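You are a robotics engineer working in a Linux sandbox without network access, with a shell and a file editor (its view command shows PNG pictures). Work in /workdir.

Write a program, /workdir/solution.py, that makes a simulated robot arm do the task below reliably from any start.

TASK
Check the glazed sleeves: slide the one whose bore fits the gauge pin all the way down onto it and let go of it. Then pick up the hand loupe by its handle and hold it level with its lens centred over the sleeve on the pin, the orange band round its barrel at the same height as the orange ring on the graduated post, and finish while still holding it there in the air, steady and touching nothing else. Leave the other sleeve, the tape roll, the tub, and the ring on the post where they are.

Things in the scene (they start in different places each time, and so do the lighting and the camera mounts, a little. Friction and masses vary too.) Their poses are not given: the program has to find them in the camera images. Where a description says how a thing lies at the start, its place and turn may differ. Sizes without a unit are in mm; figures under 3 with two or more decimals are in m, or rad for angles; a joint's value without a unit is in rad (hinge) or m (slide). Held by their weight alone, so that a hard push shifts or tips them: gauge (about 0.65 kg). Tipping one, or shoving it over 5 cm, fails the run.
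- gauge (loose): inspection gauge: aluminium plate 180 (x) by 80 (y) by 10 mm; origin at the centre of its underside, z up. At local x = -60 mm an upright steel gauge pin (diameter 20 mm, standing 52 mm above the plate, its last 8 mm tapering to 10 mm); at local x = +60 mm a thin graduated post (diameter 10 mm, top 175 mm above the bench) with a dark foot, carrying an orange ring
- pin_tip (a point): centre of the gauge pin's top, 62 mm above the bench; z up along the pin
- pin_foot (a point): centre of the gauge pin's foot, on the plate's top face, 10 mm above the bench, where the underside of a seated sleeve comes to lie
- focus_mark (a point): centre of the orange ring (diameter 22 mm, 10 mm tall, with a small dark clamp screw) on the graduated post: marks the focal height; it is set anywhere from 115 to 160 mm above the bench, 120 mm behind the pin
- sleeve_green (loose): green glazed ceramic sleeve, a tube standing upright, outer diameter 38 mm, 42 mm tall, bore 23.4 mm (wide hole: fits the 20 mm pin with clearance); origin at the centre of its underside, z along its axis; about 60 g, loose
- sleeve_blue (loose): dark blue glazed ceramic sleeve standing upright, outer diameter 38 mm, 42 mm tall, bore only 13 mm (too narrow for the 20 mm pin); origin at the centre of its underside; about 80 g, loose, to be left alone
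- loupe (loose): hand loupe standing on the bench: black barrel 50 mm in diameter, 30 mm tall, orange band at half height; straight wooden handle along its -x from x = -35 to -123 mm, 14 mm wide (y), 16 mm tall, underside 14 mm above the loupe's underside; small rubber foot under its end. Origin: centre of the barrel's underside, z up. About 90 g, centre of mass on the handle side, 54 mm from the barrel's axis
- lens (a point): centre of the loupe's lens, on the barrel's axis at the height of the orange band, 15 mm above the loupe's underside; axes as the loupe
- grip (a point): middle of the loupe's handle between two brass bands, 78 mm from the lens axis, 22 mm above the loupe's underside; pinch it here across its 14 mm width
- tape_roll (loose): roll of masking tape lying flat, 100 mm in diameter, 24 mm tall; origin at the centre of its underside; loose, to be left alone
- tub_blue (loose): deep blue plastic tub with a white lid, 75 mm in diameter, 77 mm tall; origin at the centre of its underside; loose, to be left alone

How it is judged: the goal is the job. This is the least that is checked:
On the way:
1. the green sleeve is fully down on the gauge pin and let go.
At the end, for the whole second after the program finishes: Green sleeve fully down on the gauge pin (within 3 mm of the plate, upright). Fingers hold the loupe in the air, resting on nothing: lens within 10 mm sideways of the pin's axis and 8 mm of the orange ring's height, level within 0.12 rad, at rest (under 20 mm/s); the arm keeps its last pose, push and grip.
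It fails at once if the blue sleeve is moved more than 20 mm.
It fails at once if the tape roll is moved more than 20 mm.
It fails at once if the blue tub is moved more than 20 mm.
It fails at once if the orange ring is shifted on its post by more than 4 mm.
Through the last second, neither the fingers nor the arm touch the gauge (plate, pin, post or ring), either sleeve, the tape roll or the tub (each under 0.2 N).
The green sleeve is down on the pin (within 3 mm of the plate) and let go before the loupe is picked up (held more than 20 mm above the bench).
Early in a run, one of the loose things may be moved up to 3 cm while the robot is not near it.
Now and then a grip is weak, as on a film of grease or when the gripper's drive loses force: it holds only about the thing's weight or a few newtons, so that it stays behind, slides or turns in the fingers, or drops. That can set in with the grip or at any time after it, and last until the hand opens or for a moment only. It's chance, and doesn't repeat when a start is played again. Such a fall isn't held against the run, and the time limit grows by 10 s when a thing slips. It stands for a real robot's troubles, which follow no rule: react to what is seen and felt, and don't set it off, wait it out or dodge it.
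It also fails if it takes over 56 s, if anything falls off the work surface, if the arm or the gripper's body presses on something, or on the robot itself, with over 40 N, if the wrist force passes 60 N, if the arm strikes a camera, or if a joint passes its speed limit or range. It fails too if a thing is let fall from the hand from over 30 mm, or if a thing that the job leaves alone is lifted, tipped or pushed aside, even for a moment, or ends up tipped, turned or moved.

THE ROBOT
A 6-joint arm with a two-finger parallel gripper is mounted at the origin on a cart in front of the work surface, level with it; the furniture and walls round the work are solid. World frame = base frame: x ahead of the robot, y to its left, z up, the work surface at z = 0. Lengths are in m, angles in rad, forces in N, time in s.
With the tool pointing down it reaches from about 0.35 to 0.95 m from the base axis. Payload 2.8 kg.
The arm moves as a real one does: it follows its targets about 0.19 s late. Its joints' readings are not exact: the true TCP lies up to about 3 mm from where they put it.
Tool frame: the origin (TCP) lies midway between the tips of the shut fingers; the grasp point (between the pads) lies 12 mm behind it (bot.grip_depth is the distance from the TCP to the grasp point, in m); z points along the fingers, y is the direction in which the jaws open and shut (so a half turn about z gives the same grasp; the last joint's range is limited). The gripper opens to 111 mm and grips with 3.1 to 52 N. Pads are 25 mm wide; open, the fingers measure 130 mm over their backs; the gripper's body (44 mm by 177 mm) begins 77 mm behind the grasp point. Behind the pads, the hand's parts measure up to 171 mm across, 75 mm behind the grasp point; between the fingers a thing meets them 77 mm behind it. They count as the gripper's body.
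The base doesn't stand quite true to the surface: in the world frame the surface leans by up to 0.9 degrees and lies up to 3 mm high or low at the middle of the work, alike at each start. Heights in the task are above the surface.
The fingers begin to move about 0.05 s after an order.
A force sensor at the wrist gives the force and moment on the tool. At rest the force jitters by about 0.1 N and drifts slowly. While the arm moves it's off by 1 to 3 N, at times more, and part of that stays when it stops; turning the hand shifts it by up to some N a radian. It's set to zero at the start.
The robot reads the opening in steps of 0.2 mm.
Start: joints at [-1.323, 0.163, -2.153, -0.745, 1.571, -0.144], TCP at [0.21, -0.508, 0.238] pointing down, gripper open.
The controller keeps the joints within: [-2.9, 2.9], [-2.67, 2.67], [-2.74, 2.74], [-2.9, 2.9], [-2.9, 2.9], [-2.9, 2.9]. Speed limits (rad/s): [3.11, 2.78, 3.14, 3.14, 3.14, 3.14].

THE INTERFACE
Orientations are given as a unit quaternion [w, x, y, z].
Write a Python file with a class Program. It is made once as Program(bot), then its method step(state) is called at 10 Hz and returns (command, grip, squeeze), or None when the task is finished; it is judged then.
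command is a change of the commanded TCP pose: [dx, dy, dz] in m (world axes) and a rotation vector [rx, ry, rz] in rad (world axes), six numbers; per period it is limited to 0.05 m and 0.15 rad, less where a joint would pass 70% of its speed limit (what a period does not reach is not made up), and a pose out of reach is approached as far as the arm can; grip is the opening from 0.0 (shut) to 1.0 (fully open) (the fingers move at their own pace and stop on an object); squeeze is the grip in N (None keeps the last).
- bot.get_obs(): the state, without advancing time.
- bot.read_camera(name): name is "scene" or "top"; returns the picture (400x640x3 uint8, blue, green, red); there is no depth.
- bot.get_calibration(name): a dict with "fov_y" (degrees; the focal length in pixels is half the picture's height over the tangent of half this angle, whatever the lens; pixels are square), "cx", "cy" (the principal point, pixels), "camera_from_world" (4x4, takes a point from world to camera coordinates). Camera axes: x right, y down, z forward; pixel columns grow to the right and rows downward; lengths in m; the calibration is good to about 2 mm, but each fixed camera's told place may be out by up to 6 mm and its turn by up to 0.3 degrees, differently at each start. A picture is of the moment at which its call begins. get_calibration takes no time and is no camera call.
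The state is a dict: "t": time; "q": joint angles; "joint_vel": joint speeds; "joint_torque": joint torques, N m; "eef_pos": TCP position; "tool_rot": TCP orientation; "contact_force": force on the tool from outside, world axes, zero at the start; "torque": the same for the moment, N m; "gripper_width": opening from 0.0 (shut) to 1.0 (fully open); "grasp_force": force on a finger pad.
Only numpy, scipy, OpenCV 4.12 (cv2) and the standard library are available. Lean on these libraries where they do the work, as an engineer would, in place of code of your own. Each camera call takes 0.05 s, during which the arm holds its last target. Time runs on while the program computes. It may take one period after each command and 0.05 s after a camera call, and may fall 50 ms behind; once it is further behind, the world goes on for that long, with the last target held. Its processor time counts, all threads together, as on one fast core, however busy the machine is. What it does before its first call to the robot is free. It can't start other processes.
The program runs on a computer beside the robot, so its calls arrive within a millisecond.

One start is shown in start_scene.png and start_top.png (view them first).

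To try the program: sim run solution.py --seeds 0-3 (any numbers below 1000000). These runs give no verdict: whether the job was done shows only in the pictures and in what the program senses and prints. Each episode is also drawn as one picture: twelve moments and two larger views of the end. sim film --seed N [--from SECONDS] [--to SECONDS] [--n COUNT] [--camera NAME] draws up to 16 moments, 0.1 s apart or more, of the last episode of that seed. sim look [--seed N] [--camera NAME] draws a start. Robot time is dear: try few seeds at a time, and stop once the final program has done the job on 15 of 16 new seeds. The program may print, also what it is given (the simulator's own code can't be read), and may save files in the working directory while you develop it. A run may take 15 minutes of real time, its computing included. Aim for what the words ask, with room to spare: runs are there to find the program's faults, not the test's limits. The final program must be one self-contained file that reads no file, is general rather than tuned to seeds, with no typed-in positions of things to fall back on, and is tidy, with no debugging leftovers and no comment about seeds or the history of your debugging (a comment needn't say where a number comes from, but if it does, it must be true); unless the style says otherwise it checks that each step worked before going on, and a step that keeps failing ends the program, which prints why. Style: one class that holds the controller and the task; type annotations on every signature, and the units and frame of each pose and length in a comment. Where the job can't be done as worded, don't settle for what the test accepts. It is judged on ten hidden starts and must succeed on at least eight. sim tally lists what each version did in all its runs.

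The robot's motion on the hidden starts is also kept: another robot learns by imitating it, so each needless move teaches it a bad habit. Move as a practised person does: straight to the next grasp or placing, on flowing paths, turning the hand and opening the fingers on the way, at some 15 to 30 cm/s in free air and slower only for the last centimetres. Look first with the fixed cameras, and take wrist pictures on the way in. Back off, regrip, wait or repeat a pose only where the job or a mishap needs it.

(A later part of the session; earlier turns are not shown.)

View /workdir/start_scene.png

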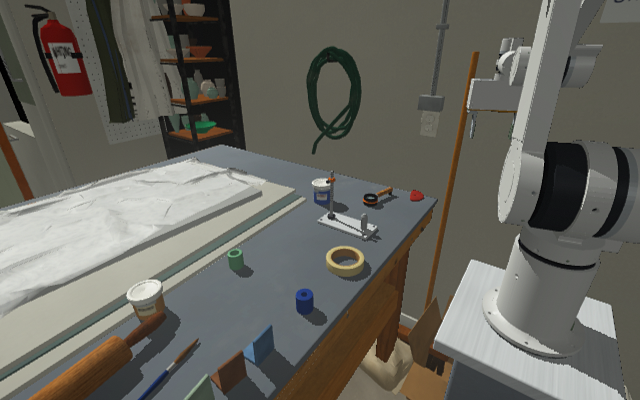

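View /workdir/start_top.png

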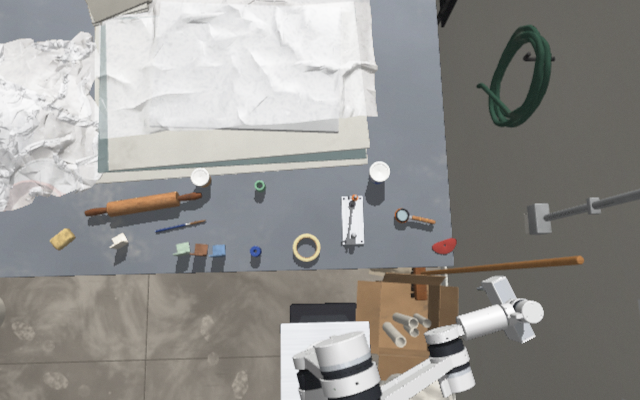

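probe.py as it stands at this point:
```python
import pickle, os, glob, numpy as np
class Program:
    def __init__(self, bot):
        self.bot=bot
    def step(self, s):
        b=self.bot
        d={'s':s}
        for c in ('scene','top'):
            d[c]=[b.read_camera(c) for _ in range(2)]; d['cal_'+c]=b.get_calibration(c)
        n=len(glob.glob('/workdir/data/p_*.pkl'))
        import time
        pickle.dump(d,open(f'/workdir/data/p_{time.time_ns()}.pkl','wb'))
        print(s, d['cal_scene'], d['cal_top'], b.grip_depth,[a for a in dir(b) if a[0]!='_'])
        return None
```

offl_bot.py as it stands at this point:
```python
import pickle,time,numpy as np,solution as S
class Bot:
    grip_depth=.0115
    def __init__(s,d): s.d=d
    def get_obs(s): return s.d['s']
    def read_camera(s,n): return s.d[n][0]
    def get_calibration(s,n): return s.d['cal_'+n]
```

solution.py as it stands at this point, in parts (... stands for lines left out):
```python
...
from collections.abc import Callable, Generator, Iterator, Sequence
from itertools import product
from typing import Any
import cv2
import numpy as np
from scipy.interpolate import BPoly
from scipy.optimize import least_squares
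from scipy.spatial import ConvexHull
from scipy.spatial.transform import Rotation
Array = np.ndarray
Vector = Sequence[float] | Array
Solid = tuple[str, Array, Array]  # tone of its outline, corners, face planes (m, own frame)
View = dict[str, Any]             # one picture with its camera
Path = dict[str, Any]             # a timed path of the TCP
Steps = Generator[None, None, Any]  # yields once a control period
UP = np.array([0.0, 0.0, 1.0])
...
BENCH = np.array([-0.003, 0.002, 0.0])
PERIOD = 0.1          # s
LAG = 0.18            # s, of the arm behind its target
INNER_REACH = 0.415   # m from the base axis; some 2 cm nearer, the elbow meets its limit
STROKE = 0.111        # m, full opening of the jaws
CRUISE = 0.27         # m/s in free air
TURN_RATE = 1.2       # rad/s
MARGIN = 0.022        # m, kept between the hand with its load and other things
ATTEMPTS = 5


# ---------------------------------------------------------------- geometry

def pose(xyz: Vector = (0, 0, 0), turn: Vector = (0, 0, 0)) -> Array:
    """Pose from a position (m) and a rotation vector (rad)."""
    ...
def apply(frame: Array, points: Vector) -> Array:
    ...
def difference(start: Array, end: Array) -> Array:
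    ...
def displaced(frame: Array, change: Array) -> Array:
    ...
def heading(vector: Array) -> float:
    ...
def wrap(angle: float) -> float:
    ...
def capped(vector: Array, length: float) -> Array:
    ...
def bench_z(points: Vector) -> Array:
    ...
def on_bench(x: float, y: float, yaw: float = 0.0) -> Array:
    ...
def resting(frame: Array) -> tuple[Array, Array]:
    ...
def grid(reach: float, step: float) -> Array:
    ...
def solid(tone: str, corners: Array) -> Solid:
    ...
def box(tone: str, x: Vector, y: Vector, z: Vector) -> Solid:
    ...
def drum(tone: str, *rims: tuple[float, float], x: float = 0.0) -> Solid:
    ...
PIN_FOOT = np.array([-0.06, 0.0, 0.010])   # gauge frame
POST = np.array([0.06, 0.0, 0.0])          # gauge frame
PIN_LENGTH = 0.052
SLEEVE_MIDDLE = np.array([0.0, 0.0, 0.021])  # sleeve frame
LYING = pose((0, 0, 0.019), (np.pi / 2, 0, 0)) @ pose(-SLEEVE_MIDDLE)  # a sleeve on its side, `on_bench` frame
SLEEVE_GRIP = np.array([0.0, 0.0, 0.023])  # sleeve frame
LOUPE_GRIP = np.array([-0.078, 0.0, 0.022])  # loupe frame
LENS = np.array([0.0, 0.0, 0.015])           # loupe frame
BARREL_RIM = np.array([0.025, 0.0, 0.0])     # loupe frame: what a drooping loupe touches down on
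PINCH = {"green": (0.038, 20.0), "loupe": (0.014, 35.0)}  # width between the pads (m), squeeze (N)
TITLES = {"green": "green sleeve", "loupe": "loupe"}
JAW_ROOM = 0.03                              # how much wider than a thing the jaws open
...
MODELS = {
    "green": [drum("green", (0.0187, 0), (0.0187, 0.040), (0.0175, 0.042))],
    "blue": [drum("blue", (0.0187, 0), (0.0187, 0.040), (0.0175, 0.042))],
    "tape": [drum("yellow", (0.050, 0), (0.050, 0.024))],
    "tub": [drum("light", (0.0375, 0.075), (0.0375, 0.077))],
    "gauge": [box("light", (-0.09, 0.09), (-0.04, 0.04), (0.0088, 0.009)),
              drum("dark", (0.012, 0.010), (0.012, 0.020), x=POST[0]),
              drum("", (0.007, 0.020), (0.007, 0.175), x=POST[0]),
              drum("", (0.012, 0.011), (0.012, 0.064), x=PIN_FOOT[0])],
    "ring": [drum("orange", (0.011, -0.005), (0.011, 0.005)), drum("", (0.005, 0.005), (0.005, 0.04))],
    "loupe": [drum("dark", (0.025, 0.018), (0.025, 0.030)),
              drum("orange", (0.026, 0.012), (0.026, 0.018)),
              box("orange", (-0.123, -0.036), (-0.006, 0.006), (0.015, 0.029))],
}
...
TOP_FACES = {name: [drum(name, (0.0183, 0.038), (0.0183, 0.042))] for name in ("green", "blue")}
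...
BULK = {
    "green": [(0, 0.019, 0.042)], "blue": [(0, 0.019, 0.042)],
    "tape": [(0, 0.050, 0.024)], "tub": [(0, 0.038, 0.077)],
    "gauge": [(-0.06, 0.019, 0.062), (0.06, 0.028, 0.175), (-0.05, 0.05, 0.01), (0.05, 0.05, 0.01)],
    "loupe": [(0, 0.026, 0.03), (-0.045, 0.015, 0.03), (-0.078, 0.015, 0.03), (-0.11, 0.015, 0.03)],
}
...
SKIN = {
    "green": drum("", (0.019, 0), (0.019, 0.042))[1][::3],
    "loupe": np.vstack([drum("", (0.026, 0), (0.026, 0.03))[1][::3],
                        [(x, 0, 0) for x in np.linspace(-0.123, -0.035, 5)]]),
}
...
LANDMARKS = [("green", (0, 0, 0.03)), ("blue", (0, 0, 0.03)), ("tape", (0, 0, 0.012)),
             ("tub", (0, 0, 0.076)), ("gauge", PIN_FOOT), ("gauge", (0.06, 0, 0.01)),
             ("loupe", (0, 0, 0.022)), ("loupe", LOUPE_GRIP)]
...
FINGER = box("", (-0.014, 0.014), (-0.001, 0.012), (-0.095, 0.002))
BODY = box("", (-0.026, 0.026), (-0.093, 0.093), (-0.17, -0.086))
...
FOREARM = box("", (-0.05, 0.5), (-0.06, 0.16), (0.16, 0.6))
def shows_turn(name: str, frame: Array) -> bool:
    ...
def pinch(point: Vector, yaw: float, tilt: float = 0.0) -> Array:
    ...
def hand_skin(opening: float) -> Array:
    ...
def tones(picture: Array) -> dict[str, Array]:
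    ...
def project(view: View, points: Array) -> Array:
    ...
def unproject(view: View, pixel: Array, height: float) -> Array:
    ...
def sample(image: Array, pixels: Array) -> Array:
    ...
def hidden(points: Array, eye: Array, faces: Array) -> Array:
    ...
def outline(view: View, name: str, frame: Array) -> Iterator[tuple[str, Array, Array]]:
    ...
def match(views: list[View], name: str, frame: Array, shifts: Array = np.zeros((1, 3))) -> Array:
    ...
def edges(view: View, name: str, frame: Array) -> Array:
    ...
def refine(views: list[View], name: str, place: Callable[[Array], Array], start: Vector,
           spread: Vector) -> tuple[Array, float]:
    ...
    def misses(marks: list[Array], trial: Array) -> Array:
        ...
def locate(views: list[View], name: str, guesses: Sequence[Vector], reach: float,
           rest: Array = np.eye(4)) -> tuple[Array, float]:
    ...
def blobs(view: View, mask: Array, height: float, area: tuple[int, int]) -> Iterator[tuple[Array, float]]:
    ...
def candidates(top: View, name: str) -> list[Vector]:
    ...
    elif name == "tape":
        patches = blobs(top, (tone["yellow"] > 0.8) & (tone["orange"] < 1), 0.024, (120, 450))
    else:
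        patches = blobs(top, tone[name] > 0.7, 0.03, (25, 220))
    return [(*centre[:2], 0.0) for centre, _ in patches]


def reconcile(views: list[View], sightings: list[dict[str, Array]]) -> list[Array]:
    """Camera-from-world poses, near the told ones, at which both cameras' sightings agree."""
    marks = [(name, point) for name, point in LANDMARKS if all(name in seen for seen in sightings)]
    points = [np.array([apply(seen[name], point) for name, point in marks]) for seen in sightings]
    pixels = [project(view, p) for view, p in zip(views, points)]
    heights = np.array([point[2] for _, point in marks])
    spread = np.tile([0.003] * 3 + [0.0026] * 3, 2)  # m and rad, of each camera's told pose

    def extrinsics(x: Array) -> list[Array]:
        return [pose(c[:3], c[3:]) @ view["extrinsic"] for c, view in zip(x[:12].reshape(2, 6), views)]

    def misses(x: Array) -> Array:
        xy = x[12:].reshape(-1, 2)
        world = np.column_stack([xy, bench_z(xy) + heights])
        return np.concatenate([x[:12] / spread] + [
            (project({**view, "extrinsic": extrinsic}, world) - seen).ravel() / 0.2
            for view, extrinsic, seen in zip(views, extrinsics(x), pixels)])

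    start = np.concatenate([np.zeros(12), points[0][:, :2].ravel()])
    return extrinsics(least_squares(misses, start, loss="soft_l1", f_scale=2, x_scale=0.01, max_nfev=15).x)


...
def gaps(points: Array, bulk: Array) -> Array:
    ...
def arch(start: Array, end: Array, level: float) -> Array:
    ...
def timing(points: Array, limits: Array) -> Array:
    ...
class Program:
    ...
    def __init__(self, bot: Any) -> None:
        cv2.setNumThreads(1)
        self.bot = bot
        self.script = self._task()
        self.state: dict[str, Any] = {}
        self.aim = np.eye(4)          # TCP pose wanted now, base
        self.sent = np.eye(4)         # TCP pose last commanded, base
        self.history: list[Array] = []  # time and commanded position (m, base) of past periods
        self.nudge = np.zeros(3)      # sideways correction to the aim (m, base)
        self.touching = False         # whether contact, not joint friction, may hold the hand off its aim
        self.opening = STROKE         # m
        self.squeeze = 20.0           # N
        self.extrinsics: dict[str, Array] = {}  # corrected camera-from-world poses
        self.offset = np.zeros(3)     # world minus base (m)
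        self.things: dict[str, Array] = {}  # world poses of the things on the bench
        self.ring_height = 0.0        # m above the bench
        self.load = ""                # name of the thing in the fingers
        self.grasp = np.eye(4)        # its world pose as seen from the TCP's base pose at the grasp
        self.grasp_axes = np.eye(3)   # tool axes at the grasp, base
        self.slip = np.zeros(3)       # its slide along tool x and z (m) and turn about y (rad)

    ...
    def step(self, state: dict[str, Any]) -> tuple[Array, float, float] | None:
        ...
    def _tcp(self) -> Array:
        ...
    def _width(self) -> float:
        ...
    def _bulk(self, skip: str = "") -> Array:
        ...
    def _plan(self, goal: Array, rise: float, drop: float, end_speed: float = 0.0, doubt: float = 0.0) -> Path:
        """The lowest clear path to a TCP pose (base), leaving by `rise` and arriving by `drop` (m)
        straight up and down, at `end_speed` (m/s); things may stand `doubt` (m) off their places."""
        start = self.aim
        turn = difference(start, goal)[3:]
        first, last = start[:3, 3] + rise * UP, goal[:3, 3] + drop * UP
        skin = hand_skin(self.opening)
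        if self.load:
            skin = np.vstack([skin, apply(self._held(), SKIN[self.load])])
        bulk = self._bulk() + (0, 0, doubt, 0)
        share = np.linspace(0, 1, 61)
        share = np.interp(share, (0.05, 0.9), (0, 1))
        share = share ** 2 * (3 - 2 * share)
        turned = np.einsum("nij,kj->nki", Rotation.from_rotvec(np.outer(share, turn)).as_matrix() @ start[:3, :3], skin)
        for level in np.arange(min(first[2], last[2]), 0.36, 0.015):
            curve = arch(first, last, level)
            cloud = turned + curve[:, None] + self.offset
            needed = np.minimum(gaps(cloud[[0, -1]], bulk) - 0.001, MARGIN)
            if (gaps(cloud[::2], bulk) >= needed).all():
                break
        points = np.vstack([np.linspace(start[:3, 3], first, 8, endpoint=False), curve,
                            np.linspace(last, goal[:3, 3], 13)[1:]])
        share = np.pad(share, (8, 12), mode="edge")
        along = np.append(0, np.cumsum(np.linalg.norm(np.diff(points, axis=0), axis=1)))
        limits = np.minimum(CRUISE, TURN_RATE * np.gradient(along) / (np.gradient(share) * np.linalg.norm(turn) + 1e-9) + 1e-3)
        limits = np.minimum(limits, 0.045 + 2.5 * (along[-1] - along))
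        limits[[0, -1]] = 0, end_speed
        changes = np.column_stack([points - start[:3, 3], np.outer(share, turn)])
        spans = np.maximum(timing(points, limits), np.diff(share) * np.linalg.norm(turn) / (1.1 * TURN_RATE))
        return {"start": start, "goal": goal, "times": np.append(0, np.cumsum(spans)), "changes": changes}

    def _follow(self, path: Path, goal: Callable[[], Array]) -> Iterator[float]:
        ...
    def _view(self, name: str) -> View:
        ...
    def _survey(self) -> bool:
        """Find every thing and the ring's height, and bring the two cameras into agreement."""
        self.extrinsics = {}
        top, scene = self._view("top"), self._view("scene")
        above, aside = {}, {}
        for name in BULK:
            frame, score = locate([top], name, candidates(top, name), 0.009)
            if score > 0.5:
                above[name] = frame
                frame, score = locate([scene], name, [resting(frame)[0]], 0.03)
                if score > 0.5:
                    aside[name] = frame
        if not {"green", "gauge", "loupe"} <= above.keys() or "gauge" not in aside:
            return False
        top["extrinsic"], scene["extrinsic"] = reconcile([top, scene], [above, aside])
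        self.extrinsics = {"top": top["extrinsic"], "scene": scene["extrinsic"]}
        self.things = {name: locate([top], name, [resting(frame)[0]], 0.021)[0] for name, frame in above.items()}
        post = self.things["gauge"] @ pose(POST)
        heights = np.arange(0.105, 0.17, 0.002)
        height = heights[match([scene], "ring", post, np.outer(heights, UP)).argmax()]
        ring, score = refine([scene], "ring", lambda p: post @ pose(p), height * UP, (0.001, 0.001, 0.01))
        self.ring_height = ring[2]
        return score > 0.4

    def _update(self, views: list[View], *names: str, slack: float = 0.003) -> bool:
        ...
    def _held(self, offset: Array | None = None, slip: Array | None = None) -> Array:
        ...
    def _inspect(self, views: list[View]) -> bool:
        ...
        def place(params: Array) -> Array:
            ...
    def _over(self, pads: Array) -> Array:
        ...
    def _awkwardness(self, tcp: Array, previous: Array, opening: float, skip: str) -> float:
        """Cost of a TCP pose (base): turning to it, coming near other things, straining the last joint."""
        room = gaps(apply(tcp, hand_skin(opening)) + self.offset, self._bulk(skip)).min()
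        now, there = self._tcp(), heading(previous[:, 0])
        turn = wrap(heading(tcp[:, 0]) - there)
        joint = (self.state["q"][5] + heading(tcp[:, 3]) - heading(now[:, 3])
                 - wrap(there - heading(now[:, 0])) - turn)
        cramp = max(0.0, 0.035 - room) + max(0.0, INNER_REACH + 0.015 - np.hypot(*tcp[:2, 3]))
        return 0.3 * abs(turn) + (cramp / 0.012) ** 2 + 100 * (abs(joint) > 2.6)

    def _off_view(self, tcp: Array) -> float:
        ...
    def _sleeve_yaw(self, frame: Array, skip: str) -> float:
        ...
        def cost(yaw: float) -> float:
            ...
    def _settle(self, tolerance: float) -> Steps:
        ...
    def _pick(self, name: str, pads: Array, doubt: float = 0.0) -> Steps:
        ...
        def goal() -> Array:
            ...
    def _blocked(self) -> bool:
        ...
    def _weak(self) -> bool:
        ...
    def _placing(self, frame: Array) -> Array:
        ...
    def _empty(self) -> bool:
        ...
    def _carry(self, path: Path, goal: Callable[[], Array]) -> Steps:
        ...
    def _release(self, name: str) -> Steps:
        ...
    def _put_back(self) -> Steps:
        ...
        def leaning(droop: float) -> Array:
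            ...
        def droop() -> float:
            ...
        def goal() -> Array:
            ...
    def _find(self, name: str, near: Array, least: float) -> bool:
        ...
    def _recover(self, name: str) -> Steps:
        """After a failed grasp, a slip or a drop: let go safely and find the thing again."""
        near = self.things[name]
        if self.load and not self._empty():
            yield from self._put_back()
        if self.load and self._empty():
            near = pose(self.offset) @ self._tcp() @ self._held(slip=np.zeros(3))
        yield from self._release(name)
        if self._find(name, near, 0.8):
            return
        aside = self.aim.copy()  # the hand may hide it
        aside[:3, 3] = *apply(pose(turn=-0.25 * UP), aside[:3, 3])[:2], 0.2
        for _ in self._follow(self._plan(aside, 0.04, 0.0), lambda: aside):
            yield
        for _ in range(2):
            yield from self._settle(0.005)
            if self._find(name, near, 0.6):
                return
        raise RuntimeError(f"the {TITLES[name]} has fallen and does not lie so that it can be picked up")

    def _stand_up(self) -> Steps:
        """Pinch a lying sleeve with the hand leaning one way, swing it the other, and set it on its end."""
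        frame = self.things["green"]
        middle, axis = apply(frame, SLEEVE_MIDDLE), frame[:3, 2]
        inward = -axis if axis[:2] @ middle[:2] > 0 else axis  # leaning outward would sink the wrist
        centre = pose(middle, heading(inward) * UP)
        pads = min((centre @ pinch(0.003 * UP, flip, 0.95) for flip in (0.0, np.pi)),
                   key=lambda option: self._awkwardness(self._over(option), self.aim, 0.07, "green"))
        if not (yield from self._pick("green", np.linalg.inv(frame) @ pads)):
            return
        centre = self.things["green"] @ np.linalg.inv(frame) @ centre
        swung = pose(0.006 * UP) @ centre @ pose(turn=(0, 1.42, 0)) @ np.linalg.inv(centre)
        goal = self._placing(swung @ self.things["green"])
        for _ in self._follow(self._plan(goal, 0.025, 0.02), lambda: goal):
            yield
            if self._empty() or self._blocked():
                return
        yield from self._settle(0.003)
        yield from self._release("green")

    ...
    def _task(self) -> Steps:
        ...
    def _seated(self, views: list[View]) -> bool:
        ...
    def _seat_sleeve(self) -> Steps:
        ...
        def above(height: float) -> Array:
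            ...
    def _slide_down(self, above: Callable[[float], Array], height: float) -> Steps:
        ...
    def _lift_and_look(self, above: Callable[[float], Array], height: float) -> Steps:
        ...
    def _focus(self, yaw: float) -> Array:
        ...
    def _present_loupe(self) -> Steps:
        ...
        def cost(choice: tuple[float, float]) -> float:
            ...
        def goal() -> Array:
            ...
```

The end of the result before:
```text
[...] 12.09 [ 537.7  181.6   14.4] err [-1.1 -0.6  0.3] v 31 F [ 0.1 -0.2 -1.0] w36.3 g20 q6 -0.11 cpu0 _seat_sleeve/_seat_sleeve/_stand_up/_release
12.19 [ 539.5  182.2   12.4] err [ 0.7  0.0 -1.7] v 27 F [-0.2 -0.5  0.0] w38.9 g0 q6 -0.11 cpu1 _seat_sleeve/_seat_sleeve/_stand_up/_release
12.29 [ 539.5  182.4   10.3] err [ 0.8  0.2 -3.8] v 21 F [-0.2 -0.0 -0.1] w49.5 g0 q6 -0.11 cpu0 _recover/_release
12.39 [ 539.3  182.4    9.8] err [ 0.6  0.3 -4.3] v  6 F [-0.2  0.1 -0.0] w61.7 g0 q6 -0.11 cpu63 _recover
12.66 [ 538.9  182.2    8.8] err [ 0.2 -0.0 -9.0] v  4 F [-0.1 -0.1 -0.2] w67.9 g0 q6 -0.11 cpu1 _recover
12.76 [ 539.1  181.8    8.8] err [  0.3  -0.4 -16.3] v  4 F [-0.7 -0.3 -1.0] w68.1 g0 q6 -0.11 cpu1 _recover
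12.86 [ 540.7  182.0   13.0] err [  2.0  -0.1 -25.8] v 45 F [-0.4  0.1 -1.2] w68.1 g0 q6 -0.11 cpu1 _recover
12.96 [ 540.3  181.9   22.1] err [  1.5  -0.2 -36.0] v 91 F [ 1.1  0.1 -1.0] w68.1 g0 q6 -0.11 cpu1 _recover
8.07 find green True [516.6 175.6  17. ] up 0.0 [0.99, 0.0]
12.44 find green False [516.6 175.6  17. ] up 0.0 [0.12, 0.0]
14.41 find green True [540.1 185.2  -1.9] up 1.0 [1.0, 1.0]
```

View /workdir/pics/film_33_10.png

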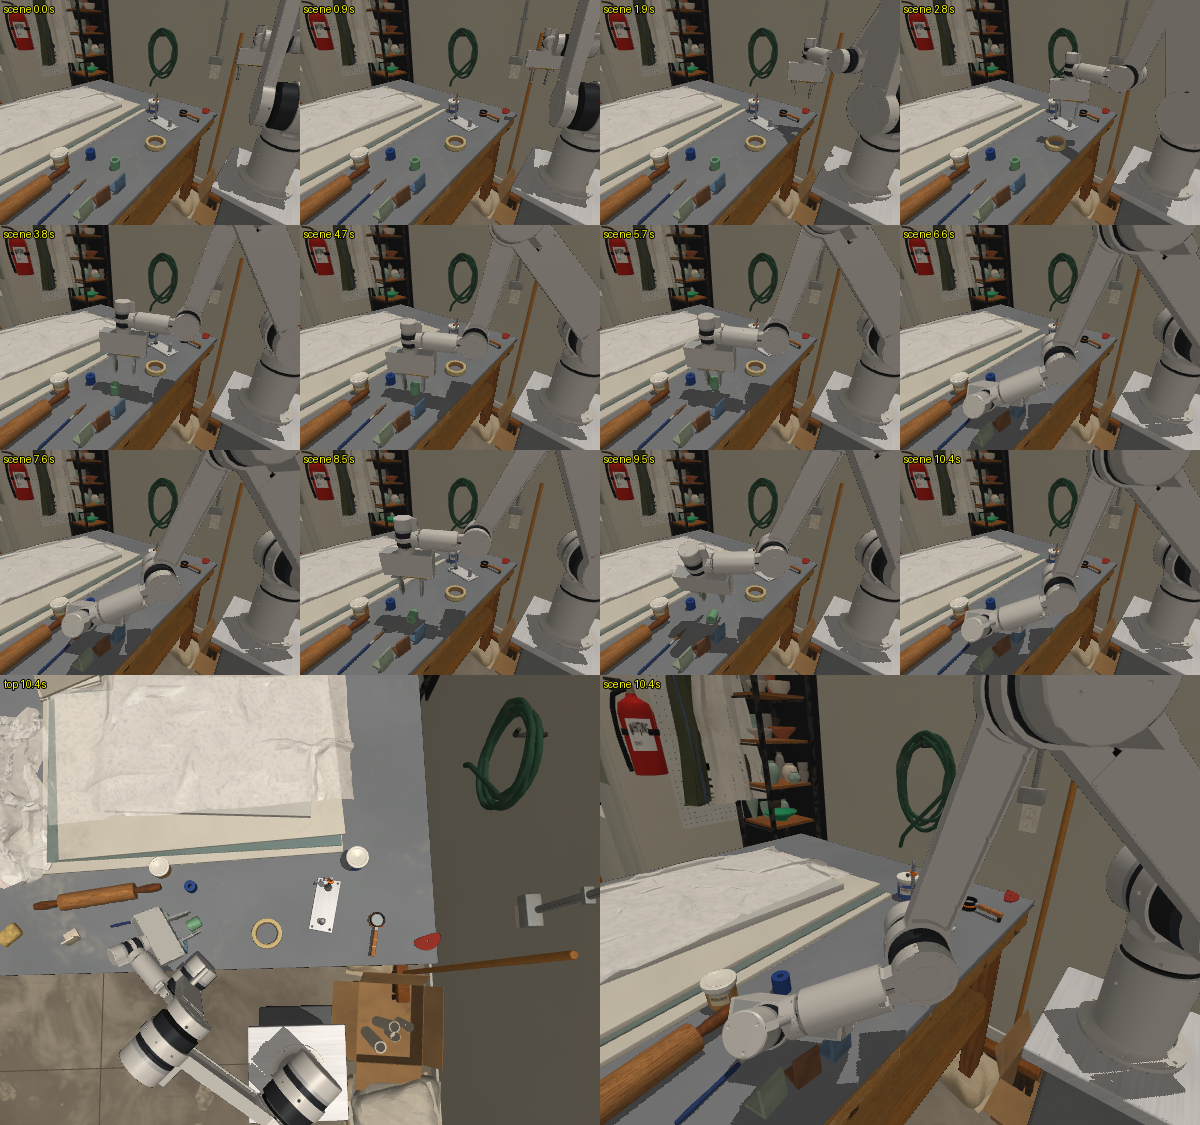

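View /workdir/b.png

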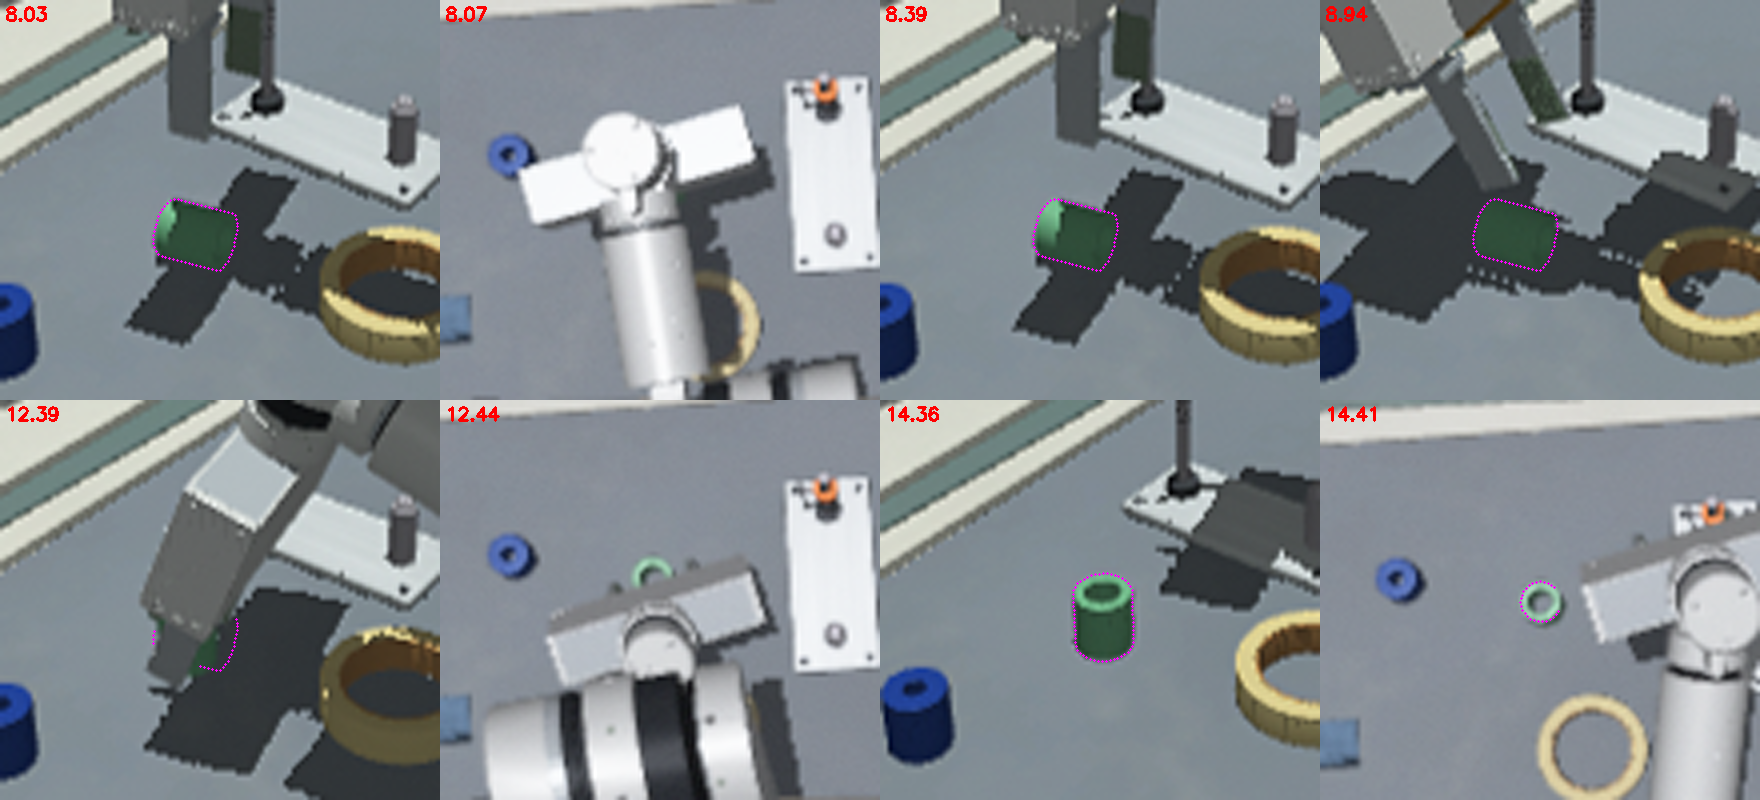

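```bash
cd /workdir; python - <<'E'
s=open('solution.py').read()
def rep(a,b):
    global s
    assert s.count(a)==1,a
    s=s.replace(a,b)
rep('''def reconcile(''','''def clutter(top: View, known: Array) -> Array:
    """Cylinders (x, y, radius, top z; m, world) on whatever is neither bare bench nor in `known`."""
    spots = np.dstack(np.meshgrid(np.arange(0.36, 0.8, 0.01), np.arange(-0.6, 0.6, 0.01), 0.02)).reshape(-1, 3)
    pixels = project(top, spots)[None]
    values = np.array([sample(top["tones"][tone], pixels)[0] for tone in ("green", "blue", "orange", "light")])
    odd = (values - np.median(values, axis=1, keepdims=True) > 0.6).any(axis=0)
    apart = (np.linalg.norm(spots[:, None, :2] - known[:, :2], axis=2) > known[:, 2] + 0.022).all(axis=1)
    return np.array([(x, y, 0.006, CLUTTER_HEIGHT) for x, y, _ in spots[odd & apart]]).reshape(-1, 4)


def reconcile(''')
rep('''np.dstack(np.meshgrid(np.arange(0.36, 0.8, 0.01), np.arange(-0.6, 0.6, 0.01), 0.02)).reshape(-1, 3)''','''np.mgrid[0.36:0.8:0.01, -0.6:0.6:0.01, 0.02:1].reshape(3, -1).T''')
rep('ATTEMPTS = 5','CLUTTER_HEIGHT = 0.07  # m, assumed for anything unknown on the bench\nATTEMPTS = 5')
rep('''        self.ring_height = 0.0 ''','''        self.clutter = np.zeros((0, 4))     # cylinders round everything else there, as in `_bulk`
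        self.ring_height = 0.0 ''')
rep('''        post = self.things["gauge"] @ pose(POST)
''','''        self.clutter = clutter(top, self._bulk())
        post = self.things["gauge"] @ pose(POST)
''')
rep('''        room = gaps(apply(tcp, hand_skin(opening)) + self.offset, self._bulk(skip)).min()
''','''        nearby = self.clutter[np.linalg.norm(self.clutter[:, :2] - tcp[:2, 3], axis=1) < 0.08 + 0.15 * np.hypot(*tcp[:2, 2])]
        room = gaps(apply(tcp, hand_skin(opening)) + self.offset, np.vstack([self._bulk(skip), nearby])).min()
''')
rep('''        nearby = self.clutter[np.linalg.norm(self.clutter[:, :2] - tcp[:2, 3], axis=1) < 0.08 + 0.15 * np.hypot(*tcp[:2, 2])]
''','''        sweep = 0.08 + 0.15 * np.hypot(*tcp[:2, 2])  # m: a leaning hand is low over more of the bench
        nearby = self.clutter[np.linalg.norm(self.clutter[:, :2] - tcp[:2, 3], axis=1) < sweep]
''')
rep('''        limits = np.minimum(CRUISE, TURN_RATE * np.gradient(along) / (np.gradient(share) * np.linalg.norm(turn) + 1e-9) + 1e-3)
''','''        turning = share * np.linalg.norm(turn * (1.7, 1.7, 1)) / TURN_RATE  # s; leaning swings the whole arm
        limits = np.minimum(CRUISE, np.gradient(along) / (np.gradient(turning) + 1e-9) + 1e-3)
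''')
rep('np.diff(share) * np.linalg.norm(turn) / (1.1 * TURN_RATE))','0.9 * np.diff(turning))')
rep('''        inward = -axis if axis[:2] @ middle[:2] > 0 else axis  # leaning outward would sink the wrist
        centre = pose(middle, heading(inward) * UP)
        pads = min((centre @ pinch(0.003 * UP, flip, 0.95) for flip in (0.0, np.pi)),
                   key=lambda option: self._awkwardness(self._over(option), self.aim, 0.07, "green"))
''','''        # Pointing far outward from the base would sink the wrist onto the bench.
        ways = [pose(middle, heading(way) * UP) for way in (axis, -axis) if np.cos(heading(way) - heading(middle)) < 0.35]
        centre, pads = min(((way, way @ pinch(0.003 * UP, flip, 0.85)) for way, flip in product(ways, (0.0, np.pi))),
                           key=lambda option: self._awkwardness(self._over(option[1]), self.aim, 0.07, "green"))
''')
rep('(0, 1.42, 0)','(0, 1.33, 0)')
rep('''        aside = self.aim.copy()  # the hand may hide it
        aside[:3, 3] = *apply(pose(turn=-0.25 * UP), aside[:3, 3])[:2], 0.2
''','''        x, y, _ = apply(pose(turn=-0.25 * UP), self.aim[:3, 3])  # step aside, as the hand may hide it
        aside = pinch((x, y, 0.2), heading(self.aim[:, 0]))
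''')
open('solution.py','w').write(s)
E
sim run probe.py --seeds 100-123 >/dev/null
cat > t6.py <<'E'
import pickle,time,glob,numpy as np,cv2,solution as S
from offl_bot import Bot
T=[]
for i,f in enumerate(sorted(glob.glob('data/p_*'))[12:]):
    d=pickle.load(open(f,'rb'));p=S.Program(Bot(d));p.state=d['s'];t=time.process_time();p.step(d['s']);t=time.process_time()-t
    v=p._view('top');sc=p._view('scene');v['screens']=sc['screens']=[]
    yaw=p._sleeve_yaw(p.things['green'],'green');tcp=p._over(p.things['green']@S.pinch(S.SLEEVE_GRIP,yaw))
    print(i,round(t,2),' '.join('%s %.2f/%.2f'%(n[:2],S.match([v],n,fr)[0],S.match([sc],n,fr)[0]) for n,fr in p.things.items()),'ring %.1f %.2f'%(p.ring_height*1e3,S.match([sc],'ring',p.things['gauge']@S.pose((.06,0,p.ring_height)))[0]),'pin r %.3f'%np.hypot(*S.apply(p.things['gauge'],S.PIN_FOOT)[:2]),'offview %.2f'%np.sin(p._off_view(tcp)))
    im=cv2.resize(d['top'][0][140:290,170:470],None,fx=1.6,fy=1.6,interpolation=cv2.INTER_CUBIC)
    def dot(P,c):
        for q in S.project(v,P): cv2.circle(im,tuple(((q-(170,140)+.5)*1.6).astype(int)),1,c,-1)
    dot(np.c_[p.clutter[:,:2],p.clutter[:,0]*0+.02],(0,0,255));dot(S.apply(tcp,S.hand_skin(.068)[:18]),(0,255,255))
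    for n,fr in p.things.items():
        for _,P,_ in S.outline(v,n,fr): dot(S.apply(fr,P)[::3],(255,0,255))
    T.append(im)
cv2.imwrite('b.png',np.vstack([np.hstack(T[i:i+4]) for i in range(0,24,4)]))
E
python t6.py
```

View /workdir/b.png

```text
0 0.15 gr 0.99/1.00 bl 1.00/0.90 ta 1.00/1.00 tu 1.00/0.77 ga 0.95/0.89 lo 0.73/0.95 ring 146.3 0.83 pin r 0.487 offview 0.09
1 0.17 gr 1.00/0.95 bl 1.00/0.77 ta 1.00/0.98 tu 1.00/1.00 ga 0.94/0.89 lo 0.76/0.83 ring 159.6 0.92 pin r 0.473 offview 0.58
2 0.15 gr 0.99/1.00 bl 1.00/0.77 ta 1.00/1.00 tu 1.00/1.00 ga 0.97/0.97 lo 0.86/0.81 ring 153.4 0.82 pin r 0.467 offview 0.07
3 0.14 gr 1.00/1.00 bl 1.00/0.75 ta 1.00/1.00 tu 1.00/1.00 ga 0.97/0.97 lo 0.87/0.94 ring 158.8 0.85 pin r 0.459 offview 0.18
4 0.14 gr 1.00/1.00 bl 1.00/0.87 ta 1.00/1.00 tu 1.00/0.77 ga 0.96/0.92 lo 0.81/0.92 ring 131.5 0.84 pin r 0.478 offview 0.10
5 0.14 gr 1.00/1.00 bl 1.00/0.89 ta 1.00/1.00 tu 1.00/1.00 ga 0.98/0.97 lo 0.81/0.94 ring 137.0 0.83 pin r 0.565 offview 0.08
6 0.14 gr 0.99/0.98 bl 1.00/0.62 ta 1.00/1.00 tu 1.00/0.68 ga 0.98/0.95 lo 0.90/0.91 ring 152.6 0.88 pin r 0.487 offview 0.23
7 0.14 gr 0.96/1.00 bl 1.00/0.97 ta 1.00/1.00 tu 1.00/0.89 ga 0.98/0.90 lo 0.74/0.92 ring 159.0 0.82 pin r 0.556 offview 0.08
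8 0.14 gr 1.00/1.00 bl 1.00/0.83 ta 1.00/0.99 tu 1.00/1.00 ga 0.96/0.88 lo 0.84/0.92 ring 126.3 0.85 pin r 0.470 offview 0.06
9 0.14 gr 0.96/1.00 bl 1.00/0.57 ta 1.00/1.00 tu 1.00/1.00 ga 0.97/0.92 lo 0.86/0.91 ring 142.3 0.89 pin r 0.558 offview 0.08
10 0.14 gr 0.97/1.00 bl 0.97/0.91 ta 1.00/1.00 tu 1.00/0.88 ga 0.95/0.81 lo 0.73/0.97 ring 125.7 0.78 pin r 0.535 offview 0.08
11 0.14 gr 0.87/1.00 bl 1.00/0.95 ta 1.00/0.99 tu 0.92/0.75 ga 0.90/0.66 lo 0.76/0.92 ring 149.3 0.79 pin r 0.439 offview 0.08
12 0.14 gr 0.99/0.98 bl 0.97/0.73 ta 1.00/1.00 tu 1.00/1.00 ga 0.90/0.88 lo 0.88/0.94 ring 118.4 0.97 pin r 0.523 offview 0.09
13 0.14 gr 0.99/1.00 bl 1.00/0.78 ta 1.00/1.00 tu 1.00/0.64 ga 0.98/0.97 lo 0.84/0.94 ring 135.3 0.75 pin r 0.472 offview 0.15
14 0.14 gr 0.99/0.99 bl 1.00/0.79 ta 1.00/1.00 tu 1.00/1.00 ga 0.96/0.93 lo 0.88/0.83 ring 136.6 0.85 pin r 0.507 offview 0.06
15 0.14 gr 0.94/1.00 bl 1.00/0.95 ta 1.00/1.00 tu 1.00/1.00 ga 0.98/0.94 lo 0.90/0.94 ring 143.1 0.87 pin r 0.565 offview 0.07
16 0.14 gr 1.00/1.00 bl 1.00/0.88 ta 1.00/1.00 tu 1.00/1.00 ga 0.95/0.98 lo 0.84/0.90 ring 137.7 0.89 pin r 0.528 offview 0.05
17 0.13 gr 0.98/1.00 bl 0.96/0.96 ta 1.00/0.99 tu 1.00/1.00 ga 0.91/0.83 lo 0.74/0.82 ring 128.2 0.92 pin r 0.517 offview 0.08
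18 0.13 gr 1.00/1.00 bl 1.00/0.78 ta 1.00/1.00 tu 1.00/1.00 ga 0.93/0.88 lo 0.83/0.90 ring 138.8 0.90 pin r 0.539 offview 0.07
19 0.14 gr 0.97/1.00 bl 1.00/0.76 ta 1.00/1.00 tu 1.00/1.00 ga 0.99/0.96 lo 0.86/0.93 ring 142.3 0.83 pin r 0.499 offview 0.09
20 0.13 gr 1.00/1.00 bl 1.00/0.72 ta 1.00/1.00 tu 1.00/1.00 ga 0.95/0.93 lo 0.86/0.84 ring 130.6 0.86 pin r 0.523 offview 0.09
21 0.13 gr 1.00/0.98 bl 0.98/0.76 ta 1.00/1.00 tu 1.00/1.00 ga 0.96/0.95 lo 0.87/0.93 ring 142.6 0.82 pin r 0.523 offview 0.09
22 0.13 gr 0.97/1.00 bl 1.00/0.87 ta 1.00/1.00 tu 1.00/1.00 ga 0.99/0.97 lo 0.80/0.90 ring 123.6 0.92 pin r 0.445 offview 0.06
23 0.13 gr 0.99/1.00 bl 0.99/0.85 ta 1.00/1.00 tu 1.00/0.99 ga 0.93/0.86 lo 0.81/0.95 ring 123.9 0.83 pin r 0.568 offview 0.05
```

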